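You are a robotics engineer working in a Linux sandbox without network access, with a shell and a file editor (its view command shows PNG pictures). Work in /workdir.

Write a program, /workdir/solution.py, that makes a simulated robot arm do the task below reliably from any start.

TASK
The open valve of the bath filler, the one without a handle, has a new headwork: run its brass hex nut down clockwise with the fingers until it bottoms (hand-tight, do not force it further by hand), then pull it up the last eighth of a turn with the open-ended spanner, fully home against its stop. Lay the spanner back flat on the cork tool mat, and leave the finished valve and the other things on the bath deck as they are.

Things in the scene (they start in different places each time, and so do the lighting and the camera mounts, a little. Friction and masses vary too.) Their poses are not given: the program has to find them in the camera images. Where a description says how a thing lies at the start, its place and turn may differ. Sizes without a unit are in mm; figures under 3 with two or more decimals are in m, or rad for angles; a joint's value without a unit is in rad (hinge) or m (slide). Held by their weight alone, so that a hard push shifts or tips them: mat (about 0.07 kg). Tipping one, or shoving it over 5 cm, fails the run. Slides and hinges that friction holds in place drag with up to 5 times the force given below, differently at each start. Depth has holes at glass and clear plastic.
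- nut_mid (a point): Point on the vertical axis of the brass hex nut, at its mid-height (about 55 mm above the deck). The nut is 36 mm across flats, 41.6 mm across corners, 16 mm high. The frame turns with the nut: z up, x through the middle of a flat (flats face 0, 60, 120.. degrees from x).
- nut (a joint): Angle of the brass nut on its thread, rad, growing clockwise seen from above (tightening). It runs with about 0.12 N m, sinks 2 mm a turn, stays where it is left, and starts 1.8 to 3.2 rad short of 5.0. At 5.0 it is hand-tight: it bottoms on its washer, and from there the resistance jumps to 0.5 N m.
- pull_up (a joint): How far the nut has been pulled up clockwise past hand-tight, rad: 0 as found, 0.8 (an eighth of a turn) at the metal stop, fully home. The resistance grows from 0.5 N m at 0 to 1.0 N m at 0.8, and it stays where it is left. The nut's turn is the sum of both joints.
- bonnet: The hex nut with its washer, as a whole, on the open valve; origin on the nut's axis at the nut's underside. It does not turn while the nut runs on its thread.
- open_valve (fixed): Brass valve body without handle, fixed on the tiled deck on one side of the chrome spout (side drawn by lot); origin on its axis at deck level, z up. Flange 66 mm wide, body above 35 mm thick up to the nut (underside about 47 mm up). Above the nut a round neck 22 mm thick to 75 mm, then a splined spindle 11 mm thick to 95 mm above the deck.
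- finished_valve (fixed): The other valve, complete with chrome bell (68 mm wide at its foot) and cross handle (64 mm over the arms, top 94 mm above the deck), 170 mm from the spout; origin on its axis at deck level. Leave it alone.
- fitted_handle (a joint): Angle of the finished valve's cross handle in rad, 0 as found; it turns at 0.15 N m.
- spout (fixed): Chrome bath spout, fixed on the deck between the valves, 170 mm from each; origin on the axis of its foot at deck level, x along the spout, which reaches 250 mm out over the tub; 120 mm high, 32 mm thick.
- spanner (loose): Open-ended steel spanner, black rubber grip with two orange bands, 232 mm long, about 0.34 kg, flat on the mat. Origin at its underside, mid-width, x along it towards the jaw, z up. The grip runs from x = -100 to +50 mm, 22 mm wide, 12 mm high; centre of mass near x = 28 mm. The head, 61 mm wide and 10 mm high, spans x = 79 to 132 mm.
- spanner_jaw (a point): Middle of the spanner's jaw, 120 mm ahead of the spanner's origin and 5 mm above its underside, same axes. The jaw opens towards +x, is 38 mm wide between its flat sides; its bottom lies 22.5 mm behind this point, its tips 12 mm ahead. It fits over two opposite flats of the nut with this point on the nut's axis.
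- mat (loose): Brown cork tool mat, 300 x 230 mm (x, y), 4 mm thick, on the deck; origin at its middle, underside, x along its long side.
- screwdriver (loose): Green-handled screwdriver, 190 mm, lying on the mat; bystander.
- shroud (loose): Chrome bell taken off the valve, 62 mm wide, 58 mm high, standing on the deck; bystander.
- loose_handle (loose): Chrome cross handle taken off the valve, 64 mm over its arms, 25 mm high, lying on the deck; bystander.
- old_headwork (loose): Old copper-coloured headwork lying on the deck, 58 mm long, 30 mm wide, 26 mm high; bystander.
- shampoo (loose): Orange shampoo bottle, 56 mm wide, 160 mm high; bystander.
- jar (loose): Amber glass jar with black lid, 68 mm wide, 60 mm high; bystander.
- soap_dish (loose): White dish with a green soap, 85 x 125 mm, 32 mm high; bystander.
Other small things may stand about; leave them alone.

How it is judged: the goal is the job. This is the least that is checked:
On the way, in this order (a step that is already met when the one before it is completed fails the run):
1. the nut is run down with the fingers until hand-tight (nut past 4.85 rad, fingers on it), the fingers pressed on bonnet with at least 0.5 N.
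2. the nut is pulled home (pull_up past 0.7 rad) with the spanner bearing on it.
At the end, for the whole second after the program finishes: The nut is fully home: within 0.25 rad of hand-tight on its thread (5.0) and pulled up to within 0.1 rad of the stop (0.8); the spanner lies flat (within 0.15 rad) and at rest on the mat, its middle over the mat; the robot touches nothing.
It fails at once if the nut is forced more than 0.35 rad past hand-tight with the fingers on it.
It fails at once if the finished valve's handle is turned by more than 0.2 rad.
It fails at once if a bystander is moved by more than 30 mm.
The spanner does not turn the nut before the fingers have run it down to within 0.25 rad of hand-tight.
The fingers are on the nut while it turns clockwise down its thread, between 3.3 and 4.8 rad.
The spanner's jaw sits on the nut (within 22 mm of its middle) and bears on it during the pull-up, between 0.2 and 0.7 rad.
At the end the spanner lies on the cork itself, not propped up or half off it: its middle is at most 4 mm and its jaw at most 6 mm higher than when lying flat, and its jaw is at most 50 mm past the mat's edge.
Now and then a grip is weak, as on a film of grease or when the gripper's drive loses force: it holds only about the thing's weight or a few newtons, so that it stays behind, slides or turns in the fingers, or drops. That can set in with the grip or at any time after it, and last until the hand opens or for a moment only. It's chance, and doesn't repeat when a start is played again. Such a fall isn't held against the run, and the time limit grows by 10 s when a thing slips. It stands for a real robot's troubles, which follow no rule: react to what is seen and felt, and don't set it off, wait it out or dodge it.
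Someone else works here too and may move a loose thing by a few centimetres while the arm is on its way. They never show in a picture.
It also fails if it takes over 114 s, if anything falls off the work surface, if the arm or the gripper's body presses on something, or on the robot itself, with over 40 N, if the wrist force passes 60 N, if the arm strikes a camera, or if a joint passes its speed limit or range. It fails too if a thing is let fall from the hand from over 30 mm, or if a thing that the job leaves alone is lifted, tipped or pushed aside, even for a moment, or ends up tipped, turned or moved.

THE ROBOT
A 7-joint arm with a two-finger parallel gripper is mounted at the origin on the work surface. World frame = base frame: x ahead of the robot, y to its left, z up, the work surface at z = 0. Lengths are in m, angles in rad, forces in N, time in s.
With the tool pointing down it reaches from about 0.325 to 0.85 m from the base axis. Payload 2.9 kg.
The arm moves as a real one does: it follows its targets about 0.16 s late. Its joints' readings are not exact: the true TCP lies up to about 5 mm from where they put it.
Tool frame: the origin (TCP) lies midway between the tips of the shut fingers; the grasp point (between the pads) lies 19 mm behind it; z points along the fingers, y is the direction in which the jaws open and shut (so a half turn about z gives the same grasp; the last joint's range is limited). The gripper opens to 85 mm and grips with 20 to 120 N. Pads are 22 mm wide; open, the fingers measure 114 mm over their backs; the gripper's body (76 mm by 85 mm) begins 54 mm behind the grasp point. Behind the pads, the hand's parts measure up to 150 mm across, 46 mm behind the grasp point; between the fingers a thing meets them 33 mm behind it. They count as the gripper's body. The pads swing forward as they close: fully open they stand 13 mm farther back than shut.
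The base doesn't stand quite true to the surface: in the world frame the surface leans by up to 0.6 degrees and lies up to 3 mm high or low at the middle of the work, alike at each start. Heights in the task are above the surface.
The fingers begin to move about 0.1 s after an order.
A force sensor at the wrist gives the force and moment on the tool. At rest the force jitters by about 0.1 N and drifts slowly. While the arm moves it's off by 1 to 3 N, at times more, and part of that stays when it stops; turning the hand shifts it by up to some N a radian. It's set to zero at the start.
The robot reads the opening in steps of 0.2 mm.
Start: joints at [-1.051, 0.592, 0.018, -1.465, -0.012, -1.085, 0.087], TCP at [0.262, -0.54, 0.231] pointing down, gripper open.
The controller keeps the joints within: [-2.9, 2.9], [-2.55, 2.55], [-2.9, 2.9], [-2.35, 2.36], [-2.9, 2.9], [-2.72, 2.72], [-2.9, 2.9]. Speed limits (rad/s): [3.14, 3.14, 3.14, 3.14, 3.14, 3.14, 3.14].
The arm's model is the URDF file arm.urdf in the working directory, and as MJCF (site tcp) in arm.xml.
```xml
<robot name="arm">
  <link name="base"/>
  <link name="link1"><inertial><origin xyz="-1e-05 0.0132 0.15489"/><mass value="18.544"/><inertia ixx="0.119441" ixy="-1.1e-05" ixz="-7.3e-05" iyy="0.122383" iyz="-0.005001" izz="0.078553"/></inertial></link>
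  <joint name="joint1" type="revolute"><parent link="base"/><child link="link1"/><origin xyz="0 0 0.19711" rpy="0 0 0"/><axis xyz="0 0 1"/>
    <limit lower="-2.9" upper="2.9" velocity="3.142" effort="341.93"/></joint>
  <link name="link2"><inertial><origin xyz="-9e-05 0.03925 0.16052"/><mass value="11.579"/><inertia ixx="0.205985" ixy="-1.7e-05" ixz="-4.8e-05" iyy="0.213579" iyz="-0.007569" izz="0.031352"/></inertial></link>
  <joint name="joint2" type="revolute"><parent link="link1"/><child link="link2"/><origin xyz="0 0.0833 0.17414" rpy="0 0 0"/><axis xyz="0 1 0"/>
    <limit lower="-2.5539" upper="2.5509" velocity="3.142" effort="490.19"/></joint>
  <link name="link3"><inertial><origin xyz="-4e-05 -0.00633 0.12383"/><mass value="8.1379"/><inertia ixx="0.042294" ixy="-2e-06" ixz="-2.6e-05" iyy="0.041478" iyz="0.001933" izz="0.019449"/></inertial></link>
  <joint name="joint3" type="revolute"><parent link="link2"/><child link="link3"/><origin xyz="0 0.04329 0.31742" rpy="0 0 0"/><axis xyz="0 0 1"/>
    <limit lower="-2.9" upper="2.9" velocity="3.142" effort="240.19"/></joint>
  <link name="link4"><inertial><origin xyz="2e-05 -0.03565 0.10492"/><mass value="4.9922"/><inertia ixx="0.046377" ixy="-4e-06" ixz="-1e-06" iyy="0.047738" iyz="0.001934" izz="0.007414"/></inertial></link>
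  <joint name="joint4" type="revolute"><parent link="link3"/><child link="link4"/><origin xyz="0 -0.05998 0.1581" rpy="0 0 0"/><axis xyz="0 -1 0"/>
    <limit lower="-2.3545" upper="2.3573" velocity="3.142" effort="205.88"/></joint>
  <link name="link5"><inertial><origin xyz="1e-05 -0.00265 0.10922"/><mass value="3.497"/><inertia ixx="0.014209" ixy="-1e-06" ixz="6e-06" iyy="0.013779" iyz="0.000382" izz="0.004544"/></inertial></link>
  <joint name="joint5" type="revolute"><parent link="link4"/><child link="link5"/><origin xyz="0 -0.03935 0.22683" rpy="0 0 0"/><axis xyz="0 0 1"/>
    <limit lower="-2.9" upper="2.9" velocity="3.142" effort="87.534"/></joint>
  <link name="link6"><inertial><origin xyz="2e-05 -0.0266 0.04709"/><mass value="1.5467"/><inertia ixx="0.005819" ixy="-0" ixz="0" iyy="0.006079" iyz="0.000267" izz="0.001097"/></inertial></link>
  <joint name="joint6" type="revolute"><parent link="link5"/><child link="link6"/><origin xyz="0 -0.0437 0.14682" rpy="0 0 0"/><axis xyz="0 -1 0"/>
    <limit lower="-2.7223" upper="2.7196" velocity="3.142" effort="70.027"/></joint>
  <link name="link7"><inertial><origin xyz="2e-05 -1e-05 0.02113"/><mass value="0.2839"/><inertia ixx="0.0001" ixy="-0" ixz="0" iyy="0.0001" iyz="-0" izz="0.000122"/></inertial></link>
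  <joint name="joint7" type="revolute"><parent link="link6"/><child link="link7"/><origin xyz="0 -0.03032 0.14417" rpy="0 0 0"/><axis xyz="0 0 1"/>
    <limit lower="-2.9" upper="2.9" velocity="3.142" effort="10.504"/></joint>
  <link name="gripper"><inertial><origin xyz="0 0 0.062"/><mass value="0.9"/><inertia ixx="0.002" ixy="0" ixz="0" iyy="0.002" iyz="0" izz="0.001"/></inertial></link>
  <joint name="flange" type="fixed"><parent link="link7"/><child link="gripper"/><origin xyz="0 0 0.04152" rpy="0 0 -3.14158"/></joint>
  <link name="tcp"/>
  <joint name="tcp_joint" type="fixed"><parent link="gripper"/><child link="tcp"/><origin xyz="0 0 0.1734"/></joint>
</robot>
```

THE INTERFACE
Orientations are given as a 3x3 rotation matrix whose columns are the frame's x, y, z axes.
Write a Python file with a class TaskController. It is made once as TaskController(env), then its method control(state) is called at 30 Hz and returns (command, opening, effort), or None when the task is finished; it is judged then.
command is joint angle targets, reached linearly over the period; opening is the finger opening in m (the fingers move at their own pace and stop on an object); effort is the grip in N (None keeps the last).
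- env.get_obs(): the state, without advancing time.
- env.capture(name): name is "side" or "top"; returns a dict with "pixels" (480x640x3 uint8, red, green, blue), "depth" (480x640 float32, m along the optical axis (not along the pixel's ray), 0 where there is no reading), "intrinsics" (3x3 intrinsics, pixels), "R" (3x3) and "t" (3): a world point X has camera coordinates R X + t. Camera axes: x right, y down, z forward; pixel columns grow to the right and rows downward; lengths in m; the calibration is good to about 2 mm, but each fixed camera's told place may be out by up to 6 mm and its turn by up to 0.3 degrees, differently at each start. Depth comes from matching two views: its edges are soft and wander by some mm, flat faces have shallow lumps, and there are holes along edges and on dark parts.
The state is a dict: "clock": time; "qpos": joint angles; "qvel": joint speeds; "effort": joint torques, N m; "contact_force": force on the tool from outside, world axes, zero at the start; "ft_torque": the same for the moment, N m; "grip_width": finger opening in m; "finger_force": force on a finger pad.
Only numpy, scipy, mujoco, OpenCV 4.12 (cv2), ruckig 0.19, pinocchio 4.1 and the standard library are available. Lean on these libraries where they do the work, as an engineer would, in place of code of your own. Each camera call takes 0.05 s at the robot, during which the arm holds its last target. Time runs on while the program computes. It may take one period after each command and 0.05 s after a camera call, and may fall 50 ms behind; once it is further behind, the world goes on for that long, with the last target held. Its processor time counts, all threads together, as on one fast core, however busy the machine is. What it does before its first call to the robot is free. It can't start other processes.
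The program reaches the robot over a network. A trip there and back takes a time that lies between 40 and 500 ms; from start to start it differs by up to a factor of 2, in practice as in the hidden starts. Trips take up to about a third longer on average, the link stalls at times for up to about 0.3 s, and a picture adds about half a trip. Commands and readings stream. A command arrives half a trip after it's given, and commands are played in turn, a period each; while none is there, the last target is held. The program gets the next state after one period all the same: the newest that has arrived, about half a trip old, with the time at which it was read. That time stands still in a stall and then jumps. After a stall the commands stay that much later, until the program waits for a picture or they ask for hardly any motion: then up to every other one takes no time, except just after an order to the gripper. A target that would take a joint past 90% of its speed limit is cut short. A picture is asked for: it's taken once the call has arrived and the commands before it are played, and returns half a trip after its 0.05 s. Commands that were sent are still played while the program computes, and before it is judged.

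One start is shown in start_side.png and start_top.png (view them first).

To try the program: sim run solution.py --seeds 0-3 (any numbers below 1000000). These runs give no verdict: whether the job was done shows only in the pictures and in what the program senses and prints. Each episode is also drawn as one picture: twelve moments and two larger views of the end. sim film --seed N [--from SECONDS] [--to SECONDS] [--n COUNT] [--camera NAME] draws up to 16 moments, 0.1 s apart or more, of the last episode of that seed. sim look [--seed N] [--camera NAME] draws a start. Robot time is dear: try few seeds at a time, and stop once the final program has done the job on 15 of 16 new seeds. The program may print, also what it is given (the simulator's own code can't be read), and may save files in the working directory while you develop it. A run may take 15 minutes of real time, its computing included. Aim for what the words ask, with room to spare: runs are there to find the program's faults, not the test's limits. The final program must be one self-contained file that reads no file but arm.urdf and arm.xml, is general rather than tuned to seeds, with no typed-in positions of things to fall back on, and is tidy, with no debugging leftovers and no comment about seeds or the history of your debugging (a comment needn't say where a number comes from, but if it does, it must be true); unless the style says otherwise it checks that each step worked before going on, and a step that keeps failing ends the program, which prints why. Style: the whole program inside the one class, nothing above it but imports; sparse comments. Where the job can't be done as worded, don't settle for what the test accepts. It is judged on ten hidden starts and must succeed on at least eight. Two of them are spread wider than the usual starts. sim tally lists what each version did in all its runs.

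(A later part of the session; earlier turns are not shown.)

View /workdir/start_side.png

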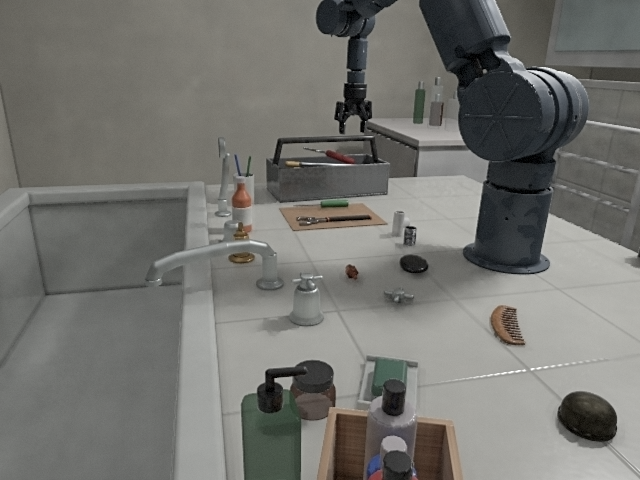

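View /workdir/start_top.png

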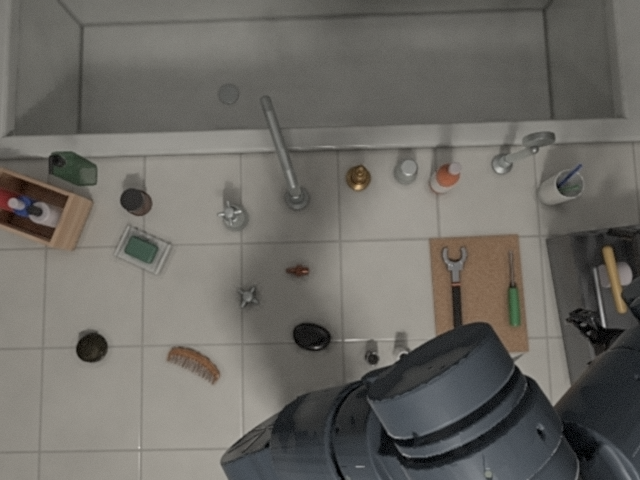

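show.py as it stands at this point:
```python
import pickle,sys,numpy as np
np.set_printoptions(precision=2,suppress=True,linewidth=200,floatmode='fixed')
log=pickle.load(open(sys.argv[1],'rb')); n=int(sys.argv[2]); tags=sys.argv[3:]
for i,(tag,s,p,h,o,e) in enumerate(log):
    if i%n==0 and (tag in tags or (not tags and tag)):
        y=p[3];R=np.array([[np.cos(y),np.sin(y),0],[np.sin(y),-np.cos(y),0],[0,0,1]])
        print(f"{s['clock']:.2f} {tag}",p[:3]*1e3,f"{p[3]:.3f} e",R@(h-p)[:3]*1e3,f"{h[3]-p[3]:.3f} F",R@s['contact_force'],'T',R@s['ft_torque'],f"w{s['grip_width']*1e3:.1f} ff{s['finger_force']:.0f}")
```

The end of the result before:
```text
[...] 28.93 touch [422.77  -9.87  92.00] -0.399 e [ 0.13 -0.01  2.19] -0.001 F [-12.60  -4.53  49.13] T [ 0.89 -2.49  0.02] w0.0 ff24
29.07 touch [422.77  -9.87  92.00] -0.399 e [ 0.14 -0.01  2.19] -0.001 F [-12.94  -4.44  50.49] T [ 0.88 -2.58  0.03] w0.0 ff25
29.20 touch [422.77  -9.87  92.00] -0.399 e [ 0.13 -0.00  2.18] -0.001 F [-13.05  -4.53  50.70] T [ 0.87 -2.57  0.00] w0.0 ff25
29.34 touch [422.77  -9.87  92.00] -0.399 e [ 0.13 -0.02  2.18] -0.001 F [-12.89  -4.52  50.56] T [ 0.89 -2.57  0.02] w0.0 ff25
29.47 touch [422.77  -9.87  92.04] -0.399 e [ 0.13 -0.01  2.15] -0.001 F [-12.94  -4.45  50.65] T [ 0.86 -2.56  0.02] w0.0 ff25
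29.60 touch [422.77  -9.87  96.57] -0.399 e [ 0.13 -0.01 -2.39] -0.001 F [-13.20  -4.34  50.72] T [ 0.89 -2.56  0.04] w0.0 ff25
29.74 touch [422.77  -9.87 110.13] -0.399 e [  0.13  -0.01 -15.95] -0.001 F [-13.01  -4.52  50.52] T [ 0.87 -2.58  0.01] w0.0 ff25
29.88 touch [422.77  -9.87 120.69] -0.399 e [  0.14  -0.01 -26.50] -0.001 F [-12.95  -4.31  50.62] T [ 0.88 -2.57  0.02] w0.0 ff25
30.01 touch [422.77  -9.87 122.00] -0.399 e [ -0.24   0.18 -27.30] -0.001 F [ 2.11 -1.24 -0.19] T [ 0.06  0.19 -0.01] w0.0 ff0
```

```bash
cd /workdir; cat > j.py <<'E'
import pickle,sys,numpy as np,mujoco
from core import *
TaskController.run=lambda s:None
T=TaskController(None)
np.set_printoptions(precision=1,suppress=True,linewidth=220,floatmode='fixed')
log=pickle.load(open(sys.argv[1],'rb')); n=int(sys.argv[2]); tags=sys.argv[3:]
q=np.array(log[0][1]['qpos'])
for i,(tag,s,p,h,o,e) in enumerate(log):
    q=T.ik(p,q)
    if i%n==0 and (tag in tags or (not tags and tag)):
        d=T.data; d.qpos[:]=s['qpos']; d.qvel[:]=0; mujoco.mj_forward(T.model,d)
        J=np.zeros((6,7)); mujoco.mj_jacSite(T.model,d,J[:3],J[3:],0)
        print(f"{s['clock']:.2f} {tag}",'err mrad',(q-s['qpos'])*1e3,'tau',s['effort']-d.qfrc_bias,'F',s['contact_force'],'JF',-J[:3].T@s['contact_force'])
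print(np.round(q*100))
E
python j.py data/e1_432.pkl 10 down close null step stop up touch;  python show.py data/e1_567.pkl 10; python show.py data/e1_597.pkl 10
```

```text
3.61 down err mrad [  1.6  26.2   0.2 -19.2  -8.1  43.9   5.9] tau [ 23.5   5.3   7.7 -13.0  -7.0   6.1   0.8] F [-1.6  0.3 -0.3] JF [-0.1 -0.5  0.0  1.1 -0.2  0.6  0.0]
3.93 down err mrad [  0.1  32.9   0.3 -11.5  -3.6  39.0   3.2] tau [ 21.5  62.2   8.9 -16.4  -5.7   7.3   0.8] F [-1.1  0.8  1.0] JF [-0.3  0.2 -0.2  0.5 -0.2  0.4 -0.0]
4.28 down err mrad [-0.2 30.1  0.2 -8.1 -2.9 38.1  2.7] tau [ 21.9  42.9  10.3 -15.8  -5.7   7.2   0.8] F [-1.1  0.6  0.6] JF [-0.2 -0.0 -0.1  0.6 -0.2  0.4 -0.0]
4.61 down err mrad [-0.1 33.3  0.2 -7.1 -3.2 39.9  3.1] tau [ 20.7  48.0  11.2 -15.9  -5.7   7.2   0.8] F [-1.3  0.1  0.9] JF [-0.0  0.0  0.2  0.7 -0.1  0.4 -0.0]
4.94 down err mrad [-0.1 33.6  0.1 -5.8 -3.7 39.5  3.5] tau [ 19.8  45.3  11.9 -15.7  -5.7   7.2   0.8] F [-1.3  0.4  0.5] JF [-0.2 -0.2 -0.0  0.8 -0.2  0.4 -0.0]
5.25 down err mrad [-0.1 13.9  0.0 -2.2 -1.6 16.1  1.6] tau [ 19.0  45.5  12.2 -15.6  -5.7   7.2   0.8] F [-1.2  0.7  0.6] JF [-0.3 -0.1 -0.2  0.7 -0.2  0.4 -0.0]
5.61 down err mrad [-0.1 -0.3  0.0 -0.2  0.0  0.2  0.0] tau [ 18.2  34.2  12.1 -15.5  -5.7   6.8   0.8] F [-1.2  0.5  0.6] JF [-0.2 -0.1 -0.1  0.8 -0.1  0.4 -0.0]
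5.94 down err mrad [-0.1 -0.4  0.0 -0.1  0.0 -0.0  0.0] tau [ 17.4  29.7  12.1 -16.0  -5.7   6.9   0.8] F [-1.5  0.8  0.6] JF [-0.3 -0.2 -0.2  0.9 -0.2  0.5  0.0]
6.28 close err mrad [-0.1 -0.4  0.0 -0.1  0.0 -0.0  0.0] tau [ 16.5  25.9  12.1 -16.5  -5.6   6.9   0.8] F [-1.4  0.6  0.5] JF [-0.2 -0.2 -0.1  0.9 -0.2  0.5  0.0]
6.61 close err mrad [-0.2 -0.4  0.7  0.4  0.5  2.8  0.7] tau [ 15.7  22.1  12.1 -17.1  -5.6   6.9   0.8] F [-10.0  -6.3  10.1] JF [2.9 1.0 5.4 5.9 0.3 3.8 0.0]
6.92 close err mrad [0.7 0.2 2.4 5.1 1.9 4.6 0.7] tau [15.7 22.0 12.1 -7.5 -4.2  6.9  0.8] F [-15.1 -12.0  25.7] JF [ 5.3  5.8 10.6  7.6  1.1  5.9 -0.0]
7.28 close err mrad [0.7 0.3 2.4 5.1 1.9 4.6 0.7] tau [15.7 22.0 12.1 -7.5 -4.2  6.9  0.8] F [-15.2 -12.1  25.1] JF [ 5.4  5.5 10.6  7.8  1.1  6.0  0.0]
7.58 close err mrad [0.7 0.3 2.4 5.1 1.9 4.6 0.7] tau [15.7 22.0 12.1 -7.5 -4.2  6.9  0.8] F [-15.2 -11.9  24.6] JF [ 5.3  5.4 10.4  7.8  1.0  6.0  0.0]
7.94 close err mrad [0.7 0.3 2.4 5.1 1.9 4.6 0.7] tau [15.7 22.0 12.1 -7.5 -4.2  6.9  0.8] F [-15.1 -12.1  24.6] JF [ 5.4  5.3 10.5  7.8  1.0  6.0  0.0]
8.27 null err mrad [ 0.2 -0.2  2.4  3.6  1.8  5.6  0.2] tau [15.7 22.0 12.1 -7.5 -4.2  6.9  0.8] F [-15.4 -11.8  24.7] JF [ 5.3  5.3 10.4  7.9  1.0  6.0 -0.0]
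8.61 null err mrad [-1.0 -1.2  2.4  0.6  1.7  7.6 -0.8] tau [ 12.3  17.9  12.1 -11.8  -4.3   7.7   0.7] F [-15.3 -12.2  24.6] JF [ 5.4  5.3 10.6  7.9  1.0  6.0 -0.0]
8.94 null err mrad [-1.9 -1.8  2.4 -0.7  1.9  7.6 -1.8] tau [  6.7  10.8  12.1 -12.7  -4.4   9.7   0.3] F [ -9.7 -12.2  26.2] JF [ 5.3  7.8 10.2  3.7  1.5  4.0 -0.0]
9.27 null err mrad [-2.7 -2.2  2.3 -1.7  2.1  7.7 -2.5] tau [  2.2   5.1  12.1 -15.3  -4.5  11.4  -0.1] F [ -5.8 -12.3  27.1] JF [ 5.3  9.4  9.9  0.9  1.9  2.6 -0.0]
9.59 null err mrad [-3.4 -2.6  2.4 -1.8  2.1  5.8 -3.1] tau [ -1.5   0.6  12.1 -15.8  -4.6   9.5  -0.4] F [ -6.0 -12.2  31.1] JF [ 5.3 11.1 10.3  0.5  2.0  2.7 -0.0]
9.92 null err mrad [-4.0 -3.0  2.4 -2.4  2.1  5.3 -3.7] tau [ -4.0  -2.7  12.1 -16.8  -4.7   9.2  -0.6] F [ -5.1 -12.3  33.1] JF [ 5.3 12.2 10.5 -0.5  2.1  2.4  0.0]
10.26 null err mrad [-4.5 -3.3  2.4 -2.7  2.1  4.2 -4.2] tau [ -7.6  -7.1  12.1 -17.7  -4.8   8.7  -0.8] F [ -3.9 -12.2  35.7] JF [ 5.3 13.7 10.6 -1.7  2.3  1.9 -0.0]
10.59 null err mrad [-5.0 -3.6  2.4 -3.1  2.1  3.5 -4.1] tau [-10.2 -10.3  12.1 -18.5  -4.8   8.3  -0.7] F [ -3.0 -12.1  37.8] JF [ 5.2 14.8 10.6 -2.6  2.4  1.6 -0.0]
10.94 null err mrad [-5.5 -3.8  2.3 -3.2  3.4  2.9 -4.7] tau [-12.8 -13.5  12.1 -19.2  -3.2   8.1  -0.9] F [ -2.6 -10.5  39.4] JF [ 4.5 15.7  9.9 -3.2  2.3  1.4 -0.0]
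11.28 null err mrad [-5.9 -4.0  2.3 -3.5  3.4  2.3 -4.5] tau [-14.7 -15.8  12.1 -19.8  -3.2   7.8  -0.8] F [ -1.9 -10.4  41.1] JF [ 4.5 16.6  9.9 -3.9  2.3  1.2  0.0]
11.60 null err mrad [-6.3 -4.2  2.3 -3.8  3.4  1.9 -4.8] tau [-16.6 -18.0  12.1 -20.3  -3.3   7.6  -0.9] F [ -1.4 -10.5  42.2] JF [ 4.5 17.3 10.0 -4.5  2.4  0.9 -0.0]
11.94 null err mrad [-6.6 -4.6  2.3 -4.0  3.4  1.0 -5.1] tau [-18.3 -20.1  12.1 -20.8  -3.3   7.1  -1.1] F [ -0.1 -11.2  40.5] JF [ 4.8 17.0 10.1 -5.1  2.6  0.5 -0.0]
12.27 step err mrad [-5.8 -3.7  2.3 -1.4  3.5 -1.3 -3.8] tau [-19.7 -21.9  12.1 -21.2  -3.4   6.9  -0.9] F [  0.3 -10.7  41.4] JF [ 4.6 17.5  9.9 -5.5  2.5  0.3 -0.0]
12.61 step err mrad [-5.8 -3.7  2.3 -1.3  3.5 -1.5 -3.8] tau [-15.4 -16.9  12.1 -15.1  -3.3   5.5  -0.6] F [  0.2 -10.8  41.6] JF [ 4.6 17.5  9.9 -5.5  2.6  0.4 -0.0]
12.93 step err mrad [-5.8 -3.7  2.3 -1.2  3.5 -1.5 -3.8] tau [-15.5 -16.9  12.1 -14.8  -3.3   5.4  -0.6] F [  0.1 -10.8  41.6] JF [ 4.6 17.5 10.0 -5.4  2.6  0.4 -0.0]
13.28 step err mrad [-5.8 -3.8  2.3 -1.3  3.5 -1.5 -3.8] tau [-15.5 -16.9  12.1 -14.8  -3.3   5.4  -0.6] F [  0.3 -10.5  41.9] JF [ 4.5 17.7  9.8 -5.6  2.5  0.3 -0.0]
13.61 step err mrad [-6.7 -4.6  2.3 -3.7  3.4  0.1 -4.7] tau [-19.1 -20.8  12.1 -18.4  -3.3   6.0  -0.7] F [  0.3 -10.6  41.5] JF [ 4.5 17.5  9.9 -5.5  2.5  0.3  0.0]
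13.91 step err mrad [-6.7 -4.6  2.3 -3.7  3.4  0.1 -4.7] tau [-20.2 -22.6  12.1 -21.9  -3.4   7.0  -1.0] F [  0.2 -10.6  41.7] JF [ 4.5 17.6  9.9 -5.5  2.5  0.4  0.0]
14.27 step err mrad [-6.7 -4.6  2.3 -3.7  3.4  0.1 -4.7] tau [-20.2 -22.6  12.1 -22.0  -3.4   7.0  -1.0] F [  0.2 -10.5  41.8] JF [ 4.5 17.6  9.8 -5.5  2.5  0.4  0.0]
21.61 stop err mrad [  1.4  -5.1   0.5  -2.9   2.1   1.1 161.5] tau [ 21.3 -26.3  12.1 -20.4  -3.8   8.1   1.5] F [-1.1  3.3 40.2] JF [-1.4 16.6  2.3 -5.0  0.6  0.3 -0.0]
21.94 stop err mrad [ 0.8 -5.1  0.4 -3.0  2.1  1.0 45.0] tau [ 21.0 -26.3  12.1 -20.4  -3.8   8.1   1.6] F [-0.5  3.5 40.4] JF [-1.5 16.9  2.1 -5.5  0.6  0.1  0.0]
22.27 stop err mrad [ 0.6 -5.1  0.3 -3.0  2.1  1.0  6.5] tau [ 20.9 -26.3  12.1 -20.3  -3.8   8.0   1.5] F [-0.4  3.9 40.5] JF [-1.7 17.0  1.9 -5.6  0.6  0.0  0.0]
22.61 stop err mrad [ 0.6 -5.1  0.3 -3.0  2.1  1.0  5.7] tau [ 20.9 -26.3  12.1 -20.4  -3.8   8.0   1.5] F [-0.5  4.1 40.2] JF [-1.7 16.9  1.8 -5.5  0.6  0.0 -0.0]
22.93 stop err mrad [ 1.1 -8.1 -0.1 -0.4  1.3  0.5 -0.4] tau [ 20.9 -26.3  12.1 -16.1  -3.8   6.8   0.7] F [-1.2  0.0 -0.9] JF [ 0.0 -0.8  0.0  1.0 -0.1  0.4  0.0]
23.27 stop err mrad [ 1.1 -3.6  0.2  0.6  1.4  0.2 -0.4] tau [ 26.7 -42.0  12.1 -13.2  -1.6   7.1   0.5] F [0.0 0.1 0.4] JF [-0.0  0.2  0.0 -0.1  0.0 -0.0  0.0]
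23.57 up err mrad [-0.4 -0.8 -0.0  0.6  1.5 -0.7 -0.5] tau [ 21.9 -42.7  12.1 -11.5   0.6   7.1   0.3] F [0.2 0.5 0.5] JF [-0.2  0.3 -0.2 -0.3 -0.0 -0.1 -0.0]
23.94 up err mrad [  -0.8  -87.9   -0.0   17.4   11.0 -104.5   -9.4] tau [ 22.3 -56.4  12.1  -8.4   3.5   5.3  -0.0] F [-0.1 -0.0  0.4] JF [ 0.0  0.1  0.0  0.0  0.0  0.0 -0.0]
24.24 up err mrad [ -0.8 -71.4   0.2  26.8   7.6 -94.1  -7.3] tau [ 19.6 -64.0  11.8  20.5   5.6  -7.9  -0.8] F [-0.5  0.1  0.2] JF [-0.0 -0.1  0.0  0.3 -0.1  0.2  0.0]
24.60 up err mrad [-0.9  1.9  0.3  4.2  0.8 -6.1 -0.8] tau [ 14.7 -13.4  13.2  14.5   5.7  -6.7  -0.8] F [0.2 0.3 0.3] JF [-0.1  0.2 -0.2 -0.2 -0.0 -0.1  0.0]
24.94 up err mrad [-0.8  1.9  0.4  0.8  0.1 -0.8 -0.1] tau [ 8.8 10.3 14.8 15.5  5.7 -6.9 -0.8] F [0.2 0.3 0.3] JF [-0.1  0.2 -0.2 -0.2 -0.0 -0.1  0.0]
25.24 touch err mrad [-0.9  2.2  0.4  0.0  0.0  0.3 -0.0] tau [ 3.5 26.5 16.3 15.6  5.7 -6.9 -0.8] F [0.2 0.3 0.4] JF [-0.1  0.3 -0.1 -0.3 -0.0 -0.1  0.0]
25.61 touch err mrad [-0.9  5.8  0.3 -1.1 -0.3  5.0  0.3] tau [-2.9 52.3 16.0 15.0  5.7 -6.2 -0.8] F [-0.0  0.1  0.4] JF [-0.1  0.2 -0.0 -0.1 -0.0 -0.0  0.0]
25.94 touch err mrad [-0.8  3.7 -0.8 -2.2 -0.6  9.5  0.5] tau [-8.7 41.6 11.0  9.9  5.2  1.0 -0.7] F [0.1 0.2 0.6] JF [-0.1  0.3 -0.1 -0.2 -0.0 -0.1  0.0]
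26.26 touch err mrad [-0.9  4.1 -0.9 -3.4 -0.8  9.0  0.8] tau [-14.1  42.9   7.3   1.2   4.2   6.5  -0.4] F [0.3 0.2 0.4] JF [-0.1  0.3 -0.1 -0.3  0.0 -0.1  0.0]
26.60 touch err mrad [-0.9  4.1 -0.9 -4.4 -1.1  6.1  1.0] tau [-20.0  41.5   3.3 -12.4   2.8   6.8   0.0] F [0.0 0.3 0.4] JF [-0.1  0.2 -0.1 -0.1 -0.0 -0.0  0.0]
26.93 touch err mrad [-0.8  5.5 -0.8 -2.4 -1.4  7.2  1.3] tau [-25.6  43.4  -0.6 -14.9   1.2   7.0   0.5] F [-0.1  0.3  0.3] JF [-0.1  0.1 -0.1 -0.0 -0.0  0.0 -0.0]
27.27 touch err mrad [ 0.3  5.3 -0.8 -1.7 -1.7  6.9  0.8] tau [-21.8  43.0  -4.7 -15.7  -1.1   6.9   0.8] F [0.1 0.1 0.4] JF [-0.1  0.2 -0.0 -0.1 -0.0 -0.0  0.0]
27.61 touch err mrad [ 0.5  5.3 -0.9 -1.5 -2.0  6.8  0.3] tau [-20.4  43.0  -8.7 -15.6  -3.7   6.9   0.8] F [0.0 0.2 0.6] JF [-0.1  0.2 -0.1 -0.1 -0.0 -0.0 -0.0]
27.94 touch err mrad [ 0.5  5.3 -0.9 -1.5 -2.3  6.8  0.6] tau [-16.9  43.0 -12.7 -15.6  -6.8   6.9   0.9] F [0.1 0.5 0.5] JF [-0.2  0.2 -0.2 -0.2 -0.1 -0.0  0.0]
28.27 touch err mrad [ 0.5  5.4 -0.9 -1.5 -0.7  6.8  0.1] tau [-13.4  43.0 -16.8 -15.6  -5.8   6.9   0.7] F [0.0 0.2 0.7] JF [-0.1  0.3 -0.1 -0.1 -0.0 -0.0 -0.0]
28.59 touch err mrad [ 0.2  5.1  0.1 -1.6 -1.0  6.6  0.3] tau [-11.3  49.3 -15.0 -16.8  -6.6   8.1   0.8] F [-3.5  4.9 18.9] JF [-2.1  7.1 -0.6 -1.3 -0.4  1.1 -0.0]
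28.93 touch err mrad [-0.0  4.5  0.4 -1.7 -1.1  6.0  0.3] tau [-11.3  58.4 -15.0 -18.1  -6.9  10.1   0.9] F [-9.8  9.1 49.1] JF [-3.7 18.1  0.5 -2.6 -0.6  3.2 -0.0]
29.25 touch err mrad [-0.0  4.5  0.4 -1.6 -1.1  5.8  0.3] tau [-11.3  59.5 -15.0 -18.1  -6.9  10.3   0.9] F [-10.3   9.2  50.4] JF [-3.8 18.6  0.6 -2.6 -0.6  3.3  0.0]
29.60 touch err mrad [-0.0 -5.3  0.4  1.0 -0.3 -6.6 -0.5] tau [-11.3  59.5 -15.0 -18.1  -6.9  10.3   0.9] F [-10.5   9.1  50.7] JF [-3.8 18.6  0.7 -2.5 -0.6  3.4  0.0]
29.93 touch err mrad [ -0.2 -58.1   0.4  17.9   3.7 -76.3  -4.2] tau [-11.5 -44.3 -15.0  -8.2  -5.9  -2.2   0.6] F [-10.3   9.2  50.0] JF [-3.8 18.4  0.6 -2.5 -0.6  3.3 -0.0]
[   7.0   47.0    2.0 -210.0   -2.0  -57.0   50.0]
3.18 down [567.84 -26.90 106.60] 1.300 e [-0.16  0.75 10.79] 0.002 F [ 3.44 -1.98 -0.67] T [0.00 0.01 0.06] w70.1 ff0
3.52 down [567.84 -26.90  93.27] 1.300 e [ 0.20  1.73 16.16] 0.000 F [ 3.10 -2.40  1.06] T [0.00 0.01 0.05] w70.1 ff0
3.86 down [567.84 -26.90  79.93] 1.300 e [ 0.34 -0.06 13.59] 0.001 F [ 3.48 -2.13  0.39] T [-0.00  0.02  0.04] w70.1 ff0
4.16 down [567.84 -26.90  66.60] 1.300 e [ 0.46 -0.00 15.05] 0.001 F [ 3.42 -2.00  0.76] T [0.01 0.03 0.05] w70.1 ff0
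4.51 down [567.84 -26.90  53.27] 1.300 e [ 0.47 -0.04 14.32] 0.001 F [ 3.48 -2.03  0.67] T [0.02 0.02 0.05] w70.1 ff0
4.85 down [567.84 -26.90  50.00] 1.300 e [ 0.49 -0.07  3.93] 0.001 F [ 3.60 -1.73  0.61] T [0.03 0.01 0.06] w70.1 ff0
5.18 down [567.84 -26.90  50.00] 1.300 e [ 0.46 -0.18 -0.22] 0.001 F [ 3.50 -2.09  0.78] T [-0.00  0.01  0.06] w70.1 ff0
5.49 down [567.84 -26.90  50.00] 1.300 e [ 0.46 -0.12 -0.19] 0.001 F [ 3.43 -1.84  0.47] T [0.02 0.04 0.05] w70.1 ff0
5.83 close [567.84 -26.90  50.00] 1.300 e [ 0.45 -0.13 -0.21] 0.001 F [ 3.31 -2.07  0.71] T [0.02 0.05 0.04] w70.1 ff0
6.17 close [567.84 -26.90  50.00] 1.300 e [0.61 1.82 0.26] 0.001 F [0.68 5.73 4.21] T [-1.93 -0.51 -0.02] w40.8 ff5
6.49 close [567.84 -26.90  50.00] 1.300 e [0.74 4.04 0.94] 0.002 F [1.83 8.33 7.39] T [-2.21 -0.36  0.02] w35.2 ff28
6.83 close [567.84 -26.90  50.00] 1.300 e [0.72 4.05 0.95] 0.002 F [2.31 8.29 7.31] T [-2.15 -0.25  0.03] w35.2 ff28
7.19 close [567.84 -26.90  50.00] 1.300 e [0.72 4.05 0.96] 0.002 F [2.41 8.00 7.38] T [-2.16 -0.24  0.02] w35.2 ff28
7.52 close [567.84 -26.90  50.00] 1.300 e [0.72 4.05 0.96] 0.002 F [2.42 8.20 7.31] T [-2.15 -0.21  0.03] w35.2 ff28
7.85 null [568.18 -27.00  50.00] 1.300 e [0.71 3.70 0.96] 0.002 F [2.50 8.22 7.26] T [-2.17 -0.21  0.02] w35.2 ff28
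8.19 null [568.84 -27.18  50.00] 1.300 e [0.73 3.00 0.95] 0.002 F [2.60 8.14 7.23] T [-2.17 -0.19  0.01] w35.2 ff28
8.52 null [569.51 -27.37  50.00] 1.300 e [0.71 2.32 0.96] 0.002 F [2.39 8.13 7.41] T [-2.16 -0.20  0.02] w35.2 ff28
8.84 null [570.18 -27.55  50.00] 1.300 e [0.72 1.62 0.96] 0.002 F [2.51 8.32 7.34] T [-2.16 -0.21  0.02] w35.2 ff28
9.18 null [570.84 -27.74  50.00] 1.300 e [0.72 0.94 0.96] 0.002 F [2.44 8.45 7.28] T [-2.16 -0.21  0.01] w35.2 ff28
9.52 null [571.50 -27.92  50.00] 1.300 e [0.74 0.31 1.00] 0.002 F [1.89 6.31 6.35] T [-1.72 -0.34  0.02] w35.2 ff28
9.85 null [571.91 -28.03  50.00] 1.300 e [ 0.76 -0.01  0.77] 0.002 F [ 1.73  1.98 12.51] T [-0.86 -0.39 -0.01] w35.2 ff28
10.18 null [572.06 -28.08  50.00] 1.300 e [ 0.76 -0.10  0.68] 0.001 F [ 1.61 -0.63 15.02] T [-0.26 -0.45 -0.00] w35.2 ff29
10.52 null [572.12 -28.09  50.00] 1.300 e [ 0.76 -0.15  0.65] 0.001 F [ 1.28 -1.46 15.93] T [-0.07 -0.47 -0.03] w35.2 ff29
10.86 null [572.14 -28.10  50.00] 1.300 e [ 0.77 -0.16  0.64] 0.001 F [ 1.41 -1.77 16.11] T [ 0.03 -0.47 -0.02] w35.2 ff29
11.18 null [572.16 -28.10  50.00] 1.300 e [ 0.76 -0.18  0.63] 0.001 F [ 1.29 -1.94 16.17] T [ 0.03 -0.49 -0.02] w35.2 ff29
11.51 null [572.17 -28.11  50.00] 1.300 e [ 0.77 -0.18  0.63] 0.001 F [ 1.29 -1.97 16.26] T [ 0.06 -0.49 -0.04] w35.2 ff29
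11.84 step [573.13 -28.37  50.00] 1.300 e [ 0.77 -1.18  0.63] 0.001 F [ 1.09 -2.06 16.38] T [ 0.07 -0.49 -0.02] w35.2 ff29
12.18 step [573.13 -28.37  50.00] 1.300 e [ 0.78 -1.10  0.53] 0.001 F [ 0.85 -5.36 18.94] T [ 0.75 -0.58 -0.04] w35.2 ff29
12.52 step [573.13 -28.37  50.00] 1.300 e [ 0.78 -1.10  0.50] 0.001 F [ 1.07 -5.73 20.03] T [ 0.81 -0.57 -0.03] w35.2 ff29
12.85 step [573.13 -28.37  50.00] 1.300 e [ 0.78 -1.10  0.50] 0.001 F [ 1.23 -5.54 20.12] T [ 0.83 -0.57 -0.04] w35.2 ff29
13.18 step [572.17 -28.11  50.00] 1.300 e [ 0.78 -0.09  0.49] 0.001 F [ 1.10 -5.62 19.96] T [ 0.82 -0.56 -0.03] w35.2 ff29
13.52 step [572.17 -28.11  50.00] 1.300 e [ 0.78 -0.10  0.50] 0.001 F [ 1.25 -5.78 20.10] T [ 0.81 -0.56 -0.03] w35.2 ff29
13.84 step [572.17 -28.11  50.00] 1.300 e [ 0.78 -0.09  0.50] 0.001 F [ 0.96 -5.67 19.76] T [ 0.83 -0.57 -0.04] w35.2 ff29
14.18 turn [572.09 -28.13  50.00] 1.265 e [ 0.82 -0.05  0.50] 0.036 F [ 0.77 -5.43 20.16] T [ 0.80 -0.59 -0.04] w35.2 ff29
14.52 turn [571.81 -28.22  50.00] 1.148 e [1.04 0.29 0.57] 0.122 F [ 0.37 -5.09 20.32] T [ 0.52 -0.67  0.15] w34.7 ff44
14.85 turn [571.76 -28.44  50.00] 1.031 e [1.44 0.90 0.68] 0.127 F [-0.31  0.42 16.60] T [-0.62 -0.74  0.19] w34.7 ff43
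15.18 turn [572.03 -28.87  50.00] 0.915 e [1.88 1.06 0.79] 0.128 F [-0.15  6.25 11.93] T [-1.85 -0.60  0.23] w34.7 ff43
15.51 turn [572.58 -29.51  50.00] 0.798 e [2.21 0.76 0.90] 0.132 F [ 1.42 11.55  8.53] T [-3.03 -0.30  0.25] w34.7 ff42
15.86 turn [573.40 -30.31  50.00] 0.681 e [2.24 0.26 0.98] 0.135 F [ 5.16 13.43  5.81] T [-3.48  0.65  0.29] w34.7 ff42
16.18 turn [574.22 -31.05  50.00] 0.565 e [ 2.20 -0.13  1.12] 0.140 F [ 4.77 11.32  1.23] T [-3.06  0.56  0.28] w34.7 ff42
16.52 turn [574.85 -31.77  50.00] 0.448 e [ 2.17 -0.30  0.84] 0.140 F [3.11 9.06 8.03] T [-2.51  0.32  0.23] w34.7 ff43
16.85 turn [575.33 -32.49  50.00] 0.331 e [ 2.14 -0.42  0.75] 0.140 F [2.70 8.45 9.52] T [-2.35  0.20  0.23] w34.7 ff43
17.17 turn [575.71 -33.25  50.00] 0.215 e [ 2.06 -0.60  0.69] 0.145 F [ 3.17  8.68 10.29] T [-2.41  0.37  0.23] w34.7 ff43
17.52 turn [576.15 -34.08  50.00] 0.098 e [ 1.80 -0.71  0.68] 0.140 F [4.36 9.27 9.53] T [-2.54  0.59  0.22] w34.7 ff43
17.85 turn [576.54 -34.95  50.00] -0.019 e [ 1.48 -0.83  0.67] 0.139 F [5.83 9.40 9.15] T [-2.58  0.93  0.23] w34.7 ff43
18.19 turn [576.91 -35.86  50.00] -0.135 e [ 1.12 -0.88  0.57] 0.136 F [ 4.83  9.45 11.11] T [-2.54  0.79  0.22] w34.7 ff43
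18.52 turn [577.24 -36.81  50.00] -0.252 e [ 0.63 -0.91  0.53] 0.139 F [ 5.52  9.17 11.04] T [-2.47  1.04  0.21] w34.7 ff43
18.86 turn [577.47 -37.76  50.00] -0.369 e [ 0.14 -0.80  0.48] 0.136 F [ 6.31  8.95 11.01] T [-2.36  1.23  0.22] w34.7 ff43
19.18 turn [577.63 -38.73  50.00] -0.485 e [-0.32 -0.67  0.37] 0.139 F [ 4.90  9.42 12.72] T [-2.34  0.99  0.22] w34.7 ff43
19.51 turn [577.72 -39.68  50.00] -0.602 e [-0.81 -0.43  0.33] 0.142 F [ 5.81  8.22 12.86] T [-2.16  1.14  0.21] w34.7 ff43
19.85 turn [577.70 -40.61  50.00] -0.719 e [-1.23 -0.08  0.21] 0.139 F [ 4.58  8.82 14.74] T [-2.21  0.90  0.21] w34.7 ff43
20.19 turn [577.52 -41.48  50.00] -0.835 e [-1.52  0.30  0.10] 0.136 F [ 3.15  9.38 16.53] T [-2.29  0.68  0.20] w34.7 ff43
20.52 turn [577.34 -42.31  50.00] -0.952 e [-1.87  0.77  0.07] 0.139 F [ 3.77  8.92 16.36] T [-2.12  0.75  0.21] w34.7 ff43
20.85 stop [577.31 -42.39  50.00] -0.964 e [-1.76  1.58 -0.02] 0.040 F [ 1.42 11.22 18.30] T [-2.52  0.22  0.66] w34.7 ff44
21.18 stop [577.31 -42.39  50.00] -0.964 e [-1.75  1.80 -0.05] 0.012 F [ 0.84 11.72 18.90] T [-2.62  0.06  0.66] w34.7 ff44
21.51 stop [577.31 -42.39  50.00] -0.964 e [-1.74  1.81 -0.05] 0.011 F [ 0.85 11.67 18.95] T [-2.63  0.06  0.66] w34.7 ff44
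21.83 stop [577.31 -42.39  50.00] -0.964 e [-1.74  1.81 -0.05] 0.011 F [ 0.75 11.64 19.23] T [-2.65  0.07  0.66] w34.7 ff44
22.18 stop [577.31 -42.39  50.00] -0.964 e [-1.12 -0.27 -0.54] 0.004 F [-0.14 -0.48  0.52] T [-0.01  0.00  0.02] w60.0 ff0
22.51 stop [577.31 -42.39  50.00] -0.964 e [ 0.08  0.10 -0.37] 0.001 F [-0.07 -0.37  0.46] T [ 0.00 -0.00  0.03] w60.0 ff0
22.85 up [577.31 -42.39  72.51] -0.964 e [  0.17   0.10 -22.74] 0.001 F [ 0.17 -0.39  0.35] T [ 0.01 -0.00  0.00] w60.0 ff0
23.18 up [577.31 -42.39 107.92] -0.964 e [ -2.89   3.90 -43.68] -0.002 F [ 0.37 -0.60 -0.41] T [-0.01 -0.00  0.02] w60.0 ff0
23.52 up [577.31 -42.39 108.00] -0.964 e [ 0.92 -1.35  1.31] -0.000 F [ 0.33 -0.61  0.86] T [-0.02  0.00  0.01] w60.0 ff0
23.86 up [577.31 -42.39 108.00] -0.964 e [ 0.04 -0.22  0.99] -0.000 F [ 0.01 -0.37  0.69] T [-0.00  0.00  0.01] w14.3 ff0
24.18 up [577.31 -42.39 108.00] -0.964 e [ 0.00 -0.13  0.87] -0.000 F [ 0.08 -0.34  0.58] T [ 0.01 -0.00  0.02] w0.0 ff0
24.51 touch [577.31 -42.39 106.67] -0.964 e [ 0.57 -0.98  2.62] -0.000 F [ 0.13 -0.61  0.33] T [-0.00 -0.00  0.00] w0.0 ff0
24.83 touch [577.31 -42.39 105.00] -0.964 e [ 0.14 -0.44  2.92] 0.000 F [-0.24 -0.34  0.24] T [-0.01  0.00 -0.00] w0.0 ff0
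25.18 touch [577.31 -42.39 103.33] -0.964 e [-0.40  0.33  2.37] 0.000 F [ 0.02 -0.52  0.53] T [ 0.01 -0.01  0.01] w0.0 ff0
25.52 touch [577.31 -42.39 101.67] -0.964 e [ 0.78 -1.48  2.57] 0.000 F [ 0.06 -0.38  0.38] T [-0.00 -0.00  0.01] w0.0 ff0
25.86 touch [577.31 -42.39 100.00] -0.964 e [-0.08 -0.32  1.75] 0.000 F [ 0.00 -0.47  0.48] T [-0.00  0.01  0.01] w0.0 ff0
26.18 touch [577.31 -42.39  98.33] -0.964 e [-0.20 -0.19  1.73] 0.000 F [ 0.10 -0.45  0.48] T [0.00 0.01 0.00] w0.0 ff0
26.51 touch [577.31 -42.39  96.67] -0.964 e [-0.25 -0.16  1.70] 0.000 F [-0.11 -0.32  0.52] T [-0.01 -0.01  0.02] w0.0 ff0
26.80 touch [577.31 -42.39  95.00] -0.964 e [-0.28 -0.18  1.90] 0.000 F [ 0.14 -0.07  0.75] T [0.01 0.01 0.00] w0.0 ff0
27.18 touch [577.31 -42.39  93.33] -0.964 e [0.26 0.37 2.26] -0.001 F [ 0.14 -0.17  0.55] T [-0.01  0.00  0.01] w0.0 ff0
27.52 touch [577.31 -42.39  92.00] -0.964 e [0.18 0.29 2.41] -0.001 F [-1.73  0.68  8.89] T [-0.22 -0.46  0.02] w0.0 ff4
27.85 touch [577.31 -42.39  92.00] -0.964 e [0.26 0.25 2.17] -0.001 F [-6.04  2.60 23.71] T [-0.67 -1.39  0.03] w0.0 ff12
28.18 touch [577.31 -42.39  92.00] -0.964 e [0.28 0.25 2.14] -0.001 F [-6.24  2.91 25.47] T [-0.73 -1.53  0.02] w0.0 ff12
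28.52 touch [577.31 -42.39  92.30] -0.964 e [0.27 0.25 1.85] -0.001 F [-6.18  3.09 25.55] T [-0.76 -1.53  0.02] w0.0 ff12
28.85 touch [577.31 -42.39 119.08] -0.964 e [  0.28   0.26 -24.94] -0.001 F [-6.38  2.96 25.30] T [-0.74 -1.53  0.02] w0.0 ff12
3.19 down [597.70 -62.54 105.27] 1.218 e [-0.32  0.20  7.92] 0.001 F [-6.17 -1.26 -0.55] T [ 0.04 -0.20  0.06] w70.1 ff0
3.53 down [597.70 -62.54  91.93] 1.218 e [ 0.97  1.49 15.74] 0.002 F [-5.34 -1.05  0.51] T [ 0.05 -0.18  0.05] w70.1 ff0
3.86 down [597.70 -62.54  78.60] 1.218 e [ 0.42 -0.10 13.53] 0.001 F [-5.93 -1.26  0.56] T [ 0.05 -0.17  0.07] w70.1 ff0
4.19 down [597.70 -62.54  65.27] 1.218 e [ 0.48 -0.03 13.69] 0.001 F [-6.16 -1.17  0.47] T [ 0.05 -0.21  0.04] w70.1 ff0
4.53 down [597.70 -62.54  51.97] 1.218 e [ 0.53 -0.07 13.60] 0.001 F [-5.45 -1.36  0.40] T [ 0.04 -0.18  0.05] w70.1 ff0
4.85 down [597.70 -62.54  50.00] 1.218 e [ 0.54 -0.17  2.65] 0.001 F [-6.15 -1.07  0.15] T [ 0.05 -0.19  0.06] w70.1 ff0
5.19 down [597.70 -62.54  50.00] 1.218 e [ 0.50 -0.26 -0.30] 0.001 F [-5.94 -1.40  0.34] T [ 0.06 -0.20  0.05] w70.1 ff0
5.53 down [597.70 -62.54  50.00] 1.218 e [ 0.52 -0.22 -0.25] 0.000 F [-5.97 -1.33  0.19] T [ 0.05 -0.19  0.06] w70.1 ff0
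5.84 close [597.70 -62.54  50.00] 1.218 e [ 0.52 -0.19 -0.23] 0.000 F [-5.95 -1.09  0.45] T [ 0.04 -0.21  0.07] w70.1 ff0
6.19 close [597.70 -62.54  50.00] 1.218 e [-0.42 -5.81 -0.86] -0.001 F [ -6.08 -31.24  27.51] T [ 6.56 -0.28 -0.15] w35.8 ff16
6.53 close [597.70 -62.54  50.00] 1.218 e [-0.45 -5.86 -0.92] -0.001 F [ -3.02 -27.32  30.22] T [ 5.90  0.31 -0.11] w35.6 ff23
6.86 close [597.70 -62.54  50.00] 1.218 e [-0.45 -5.86 -0.91] -0.001 F [ -3.18 -27.47  30.09] T [ 5.88  0.29 -0.12] w35.6 ff23
7.20 close [597.70 -62.54  50.00] 1.218 e [-0.45 -5.86 -0.90] -0.001 F [ -2.95 -27.26  30.00] T [ 5.88  0.30 -0.12] w35.6 ff23
7.53 close [597.70 -62.54  50.00] 1.218 e [-0.45 -5.86 -0.90] -0.001 F [ -3.07 -27.25  30.05] T [ 5.86  0.28 -0.13] w35.6 ff23
7.86 null [596.95 -62.27  50.00] 1.218 e [-0.45 -5.06 -0.91] -0.001 F [ -3.16 -27.31  30.07] T [ 5.87  0.28 -0.12] w35.6 ff23
8.19 null [595.70 -61.81  50.00] 1.218 e [-0.47 -3.80 -0.95] -0.002 F [ -2.04 -24.06  31.46] T [ 5.18  0.47 -0.10] w35.6 ff22
8.53 null [594.51 -61.37  50.00] 1.218 e [-0.51 -2.69 -1.07] -0.002 F [ -0.20 -18.44  34.29] T [ 3.94  0.93 -0.09] w35.6 ff22
8.86 null [593.60 -61.03  50.00] 1.218 e [-0.53 -1.79 -1.27] -0.002 F [  1.05 -15.59  39.54] T [ 3.36  1.16 -0.08] w35.6 ff23
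9.20 null [592.79 -60.73  50.00] 1.218 e [-0.56 -0.88 -1.62] -0.002 F [  1.16 -12.52  35.94] T [ 2.79  1.14 -0.09] w35.6 ff21
9.53 null [592.29 -60.55  50.00] 1.218 e [-0.82 -0.48 -2.64] -0.003 F [ 0.07 -8.53 31.09] T [ 1.66  1.02 -0.08] w35.6 ff18
9.86 null [591.86 -60.39  50.00] 1.218 e [-0.82 -0.04 -2.73] -0.003 F [ 0.23 -8.18 33.68] T [ 1.53  1.08 -0.07] w35.6 ff18
10.18 null [591.50 -60.26  50.00] 1.218 e [-0.86  0.34 -2.98] -0.003 F [ 0.61 -6.63 34.62] T [ 1.24  1.14 -0.08] w35.6 ff18
10.52 null [591.20 -60.15  50.00] 1.218 e [-0.92  0.64 -3.14] -0.003 F [ 0.67 -5.57 32.57] T [ 0.96  1.16 -0.07] w35.6 ff18
10.87 null [591.02 -60.08  50.00] 1.218 e [-0.92  0.80 -2.96] -0.004 F [ 0.19 -3.94 27.23] T [ 0.63  1.05 -0.03] w35.6 ff17
11.19 null [590.87 -60.03  50.00] 1.218 e [-0.91  0.95 -2.95] -0.004 F [ 0.24 -3.62 26.91] T [ 0.54  1.04 -0.04] w35.6 ff17
11.52 null [590.74 -59.98  50.00] 1.218 e [-0.91  1.07 -2.93] -0.004 F [ 0.22 -3.19 26.57] T [ 0.47  1.05 -0.05] w35.6 ff17
11.86 step [591.64 -60.31  50.00] 1.218 e [-0.90  0.12 -2.92] -0.004 F [ 0.48 -2.86 26.42] T [ 0.40  1.05 -0.06] w35.6 ff17
12.19 step [591.64 -60.31  50.00] 1.218 e [-0.91  0.12 -2.92] -0.004 F [ 0.28 -2.80 26.15] T [ 0.37  1.06 -0.04] w35.6 ff17
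12.53 step [591.64 -60.31  50.00] 1.218 e [-0.91  0.11 -2.92] -0.004 F [ 0.22 -2.83 26.06] T [ 0.40  1.05 -0.05] w35.6 ff17
12.87 step [591.64 -60.31  50.00] 1.218 e [-0.91  0.11 -2.92] -0.004 F [ 0.16 -2.84 26.21] T [ 0.37  1.06 -0.06] w35.6 ff17
13.20 step [590.70 -59.97  50.00] 1.218 e [-0.91  1.11 -2.92] -0.004 F [ 0.36 -2.75 26.25] T [ 0.39  1.06 -0.05] w35.6 ff17
13.53 step [590.70 -59.97  50.00] 1.218 e [-0.90  1.12 -2.91] -0.004 F [ 0.15 -2.62 26.32] T [ 0.39  1.06 -0.05] w35.6 ff17
13.87 step [590.70 -59.97  50.00] 1.218 e [-0.91  1.11 -2.92] -0.004 F [ 0.22 -2.84 26.29] T [ 0.39  1.05 -0.05] w35.6 ff17
14.18 turn [590.72 -59.80  50.00] 1.171 e [-1.02  1.21 -2.92] 0.043 F [ 0.20 -2.93 26.14] T [ 0.44  1.05 -0.05] w35.6 ff17
14.53 turn [590.75 -59.36  50.00] 1.055 e [-1.26  1.57 -2.82] 0.116 F [-0.15 -3.31 27.86] T [0.63 0.98 0.18] w35.0 ff45
14.83 turn [590.80 -58.94  50.00] 0.938 e [-1.40  2.03 -2.83] 0.127 F [-0.59 -2.90 26.66] T [0.55 0.93 0.19] w35.0 ff45
15.19 turn [590.89 -58.53  50.00] 0.821 e [-1.49  2.53 -2.83] 0.117 F [-0.01 -1.75 25.81] T [0.44 0.87 0.17] w35.0 ff45
15.52 turn [591.05 -58.35  50.00] 0.705 e [-1.33  2.78 -2.79] 0.121 F [-3.28  2.23 23.29] T [-0.36  0.31  0.18] w35.0 ff44
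15.86 turn [591.27 -58.29  50.00] 0.588 e [-1.19  2.99 -2.78] 0.118 F [-2.07  3.21 21.86] T [-0.49  0.41  0.16] w35.0 ff44
16.19 turn [591.51 -58.18  50.00] 0.471 e [-1.07  3.23 -2.78] 0.119 F [-1.05  3.79 20.66] T [-0.53  0.52  0.17] w35.0 ff44
16.53 turn [591.78 -58.12  50.00] 0.355 e [-0.94  3.43 -2.79] 0.115 F [-0.67  4.19 20.08] T [-0.66  0.67  0.17] w35.0 ff44
16.86 turn [592.09 -58.08  50.00] 0.238 e [-0.82  3.61 -2.79] 0.129 F [ 0.62  5.16 19.22] T [-0.73  0.80  0.16] w35.0 ff44
17.19 turn [592.44 -58.08  50.00] 0.121 e [-0.72  3.76 -2.79] 0.130 F [ 1.62  5.64 18.16] T [-0.80  0.96  0.15] w35.0 ff44
17.52 turn [592.83 -58.11  50.00] 0.005 e [-0.64  3.93 -2.80] 0.130 F [ 2.66  5.47 16.87] T [-0.87  1.15  0.18] w35.0 ff44
17.85 turn [593.25 -58.16  50.00] -0.112 e [-0.58  4.11 -2.81] 0.133 F [ 4.01  5.65 16.04] T [-0.91  1.33  0.15] w35.0 ff43
18.20 turn [593.71 -58.27  50.00] -0.229 e [-0.53  4.28 -2.82] 0.127 F [ 5.13  6.33 15.17] T [-0.89  1.53  0.14] w35.0 ff43
18.52 turn [594.19 -58.42  50.00] -0.345 e [-0.52  4.46 -2.84] 0.130 F [ 6.44  5.90 15.08] T [-0.86  1.72  0.16] w35.0 ff43
18.86 turn [594.70 -58.60  50.00] -0.462 e [-0.51  4.71 -2.85] 0.130 F [ 7.55  4.93 14.21] T [-0.80  1.92  0.13] w35.0 ff43
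19.19 turn [595.09 -58.83  50.00] -0.579 e [-0.31  4.86 -2.82] 0.130 F [ 5.37  6.57 12.24] T [-1.06  1.42  0.14] w35.0 ff43
19.52 turn [595.32 -59.08  50.00] -0.695 e [-0.02  4.92 -2.81] 0.133 F [ 5.54  7.29 11.15] T [-1.26  1.32  0.13] w35.0 ff43
19.84 turn [595.49 -59.24  50.00] -0.812 e [ 0.40  5.07 -2.79] 0.136 F [4.47 5.79 9.03] T [-0.94  1.06  0.14] w35.0 ff43
20.17 turn [595.63 -59.41  50.00] -0.929 e [ 0.80  5.13 -2.80] 0.139 F [5.36 6.14 8.69] T [-1.05  1.14  0.13] w35.0 ff43
20.51 turn [595.71 -59.61  50.00] -1.045 e [ 1.21  5.10 -2.82] 0.136 F [5.99 6.18 7.88] T [-1.14  1.27  0.12] w35.0 ff42
20.86 turn [595.77 -59.84  50.00] -1.162 e [ 1.60  5.03 -2.84] 0.131 F [7.19 5.91 7.85] T [-1.15  1.40  0.13] w35.0 ff42
21.19 turn [595.80 -60.10  50.00] -1.279 e [ 1.93  4.90 -2.87] 0.131 F [8.02 5.30 7.71] T [-1.14  1.58  0.14] w35.0 ff42
21.52 turn [595.81 -60.37  50.00] -1.395 e [ 2.25  4.75 -2.91] 0.132 F [8.39 5.06 7.17] T [-1.06  1.73  0.14] w35.0 ff42
21.84 turn [595.81 -60.66  50.00] -1.512 e [ 2.53  4.58 -2.94] 0.138 F [9.44 3.71 7.46] T [-0.97  1.89  0.11] w35.0 ff42
22.15 turn [595.79 -60.98  50.00] -1.629 e [ 2.77  4.37 -2.97] 0.147 F [10.10  3.39  6.92] T [-0.85  1.99  0.15] w35.0 ff42
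22.52 turn [595.75 -61.30  50.00] -1.745 e [ 2.95  4.16 -3.00] 0.163 F [10.64  2.24  7.15] T [-0.69  2.14  0.12] w35.0 ff42
22.84 turn [595.69 -61.64  50.00] -1.862 e [ 3.12  3.94 -3.03] 0.185 F [10.88  0.95  7.09] T [-0.55  2.21  0.13] w35.0 ff42
23.19 turn [595.59 -61.98  50.00] -1.979 e [ 3.23  3.74 -3.07] 0.180 F [11.62  0.55  7.35] T [-0.43  2.29  0.12] w35.0 ff42
23.52 turn [595.48 -62.33  50.00] -2.095 e [ 3.33  3.56 -3.11] 0.181 F [11.36 -0.65  7.32] T [-0.28  2.35  0.12] w35.0 ff42
23.86 stop [595.36 -62.65  50.00] -2.200 e [ 3.39  3.41 -3.15] 0.173 F [11.76 -1.68  7.61] T [-0.15  2.43  0.47] w35.0 ff42
24.06 stop [595.36 -62.65  50.00] -2.200 e [ 3.40  3.49 -3.16] 0.104 F [12.03 -1.16  7.56] T [-0.27  2.44  0.58] w35.0 ff42
24.52 stop [595.36 -62.65  50.00] -2.200 e [ 3.41  3.61 -3.18] 0.009 F [12.36 -0.87  8.63] T [-0.38  2.45  0.62] w35.0 ff42
24.85 stop [595.36 -62.65  50.00] -2.200 e [ 3.41  3.62 -3.18] 0.008 F [12.38 -0.77  8.51] T [-0.37  2.44  0.62] w35.0 ff42
25.19 stop [595.36 -62.65  50.00] -2.200 e [ 0.09  3.33 -3.44] 0.004 F [-0.77 -4.01  0.44] T [ 0.15 -0.09 -0.00] w45.9 ff0
25.52 stop [595.36 -62.65  50.00] -2.200 e [-0.01  0.80 -1.39] 0.002 F [ 0.46 -3.39  0.18] T [0.10 0.05 0.01] w60.0 ff0
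25.84 up [595.36 -62.65  50.04] -2.200 e [ 0.66  0.13 -1.00] 0.000 F [ 0.41 -3.26  0.56] T [0.11 0.02 0.01] w60.0 ff0
26.19 up [595.36 -62.65  83.86] -2.200 e [  0.81   0.22 -34.72] -0.000 F [ 0.37 -3.19  0.26] T [0.12 0.01 0.01] w60.0 ff0
26.52 up [595.36 -62.65 108.00] -2.200 e [  0.66  -0.29 -25.84] 0.000 F [-0.25 -2.98 -0.05] T [ 0.10 -0.00  0.01] w60.0 ff0
26.86 up [595.36 -62.65 108.00] -2.200 e [ 0.18 -0.48  0.74] -0.000 F [ 0.66 -2.91 -0.31] T [0.10 0.03 0.00] w55.3 ff0
27.18 up [595.36 -62.65 108.00] -2.200 e [ 0.25 -0.27  1.06] -0.000 F [ 0.25 -3.45  0.38] T [ 0.12  0.01 -0.00] w7.9 ff0
27.53 up [595.36 -62.65 108.00] -2.200 e [ 0.19 -0.39  1.10] -0.000 F [ 0.35 -3.21  0.36] T [0.08 0.04 0.02] w0.0 ff0
27.86 touch [595.36 -62.65 106.33] -2.200 e [-0.23 -1.05  3.14] -0.000 F [ 0.43 -3.43  0.38] T [0.11 0.01 0.03] w0.0 ff0
28.18 touch [595.36 -62.65 104.67] -2.200 e [ 0.34 -0.22  2.46] -0.000 F [ 0.35 -3.42  0.41] T [0.10 0.02 0.00] w0.0 ff0
28.42 touch [595.36 -62.65 103.00] -2.200 e [0.61 0.24 2.95] -0.000 F [ 0.35 -3.06  0.78] T [0.10 0.00 0.01] w0.0 ff0
28.85 touch [595.36 -62.65 101.33] -2.200 e [-0.53 -1.36  3.56] -0.000 F [ 0.18 -3.48  0.46] T [ 0.10 -0.01 -0.01] w0.0 ff0
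29.18 touch [595.36 -62.65  99.67] -2.200 e [ 0.29 -0.08  2.84] -0.000 F [ 0.56 -3.21  0.33] T [0.12 0.03 0.00] w0.0 ff0
29.52 touch [595.36 -62.65  98.00] -2.200 e [ 0.25 -0.09  2.92] -0.000 F [ 0.20 -3.27  0.35] T [0.12 0.03 0.00] w0.0 ff0
29.86 touch [595.36 -62.65  96.33] -2.200 e [-0.63  0.33  2.74] 0.001 F [-0.17 -3.31  0.56] T [ 0.09 -0.00 -0.00] w0.0 ff0
30.15 touch [595.36 -62.65  94.67] -2.200 e [-0.43  0.23  2.99] 0.001 F [ 0.66 -3.38  0.70] T [0.11 0.02 0.02] w0.0 ff0
30.52 touch [595.36 -62.65  93.00] -2.200 e [-0.49  0.28  2.76] 0.001 F [ 0.42 -3.49  0.60] T [ 0.13  0.02 -0.01] w0.0 ff0
30.85 touch [595.36 -62.65  91.83] -2.200 e [-0.57  0.29  2.64] -0.000 F [ 0.25 -1.91  5.38] T [-0.27  0.05  0.01] w0.0 ff2
31.19 touch [595.36 -62.65  91.83] -2.200 e [-0.57  0.23  2.50] -0.000 F [ 1.03  3.35 23.09] T [-1.39  0.20 -0.01] w0.0 ff11
31.52 touch [595.36 -62.65  91.83] -2.200 e [-0.57  0.20  2.47] -0.000 F [ 1.32  5.25 28.73] T [-1.82  0.28  0.00] w0.0 ff14
31.82 touch [595.36 -62.65  92.83] -2.200 e [-0.57  0.19  1.47] -0.000 F [ 1.24  5.24 29.05] T [-1.82  0.29 -0.01] w0.0 ff14
32.17 touch [595.36 -62.65 120.52] -2.200 e [ -0.57   0.20 -26.22] -0.000 F [ 1.41  5.39 28.89] T [-1.82  0.30 -0.00] w0.0 ff14
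```

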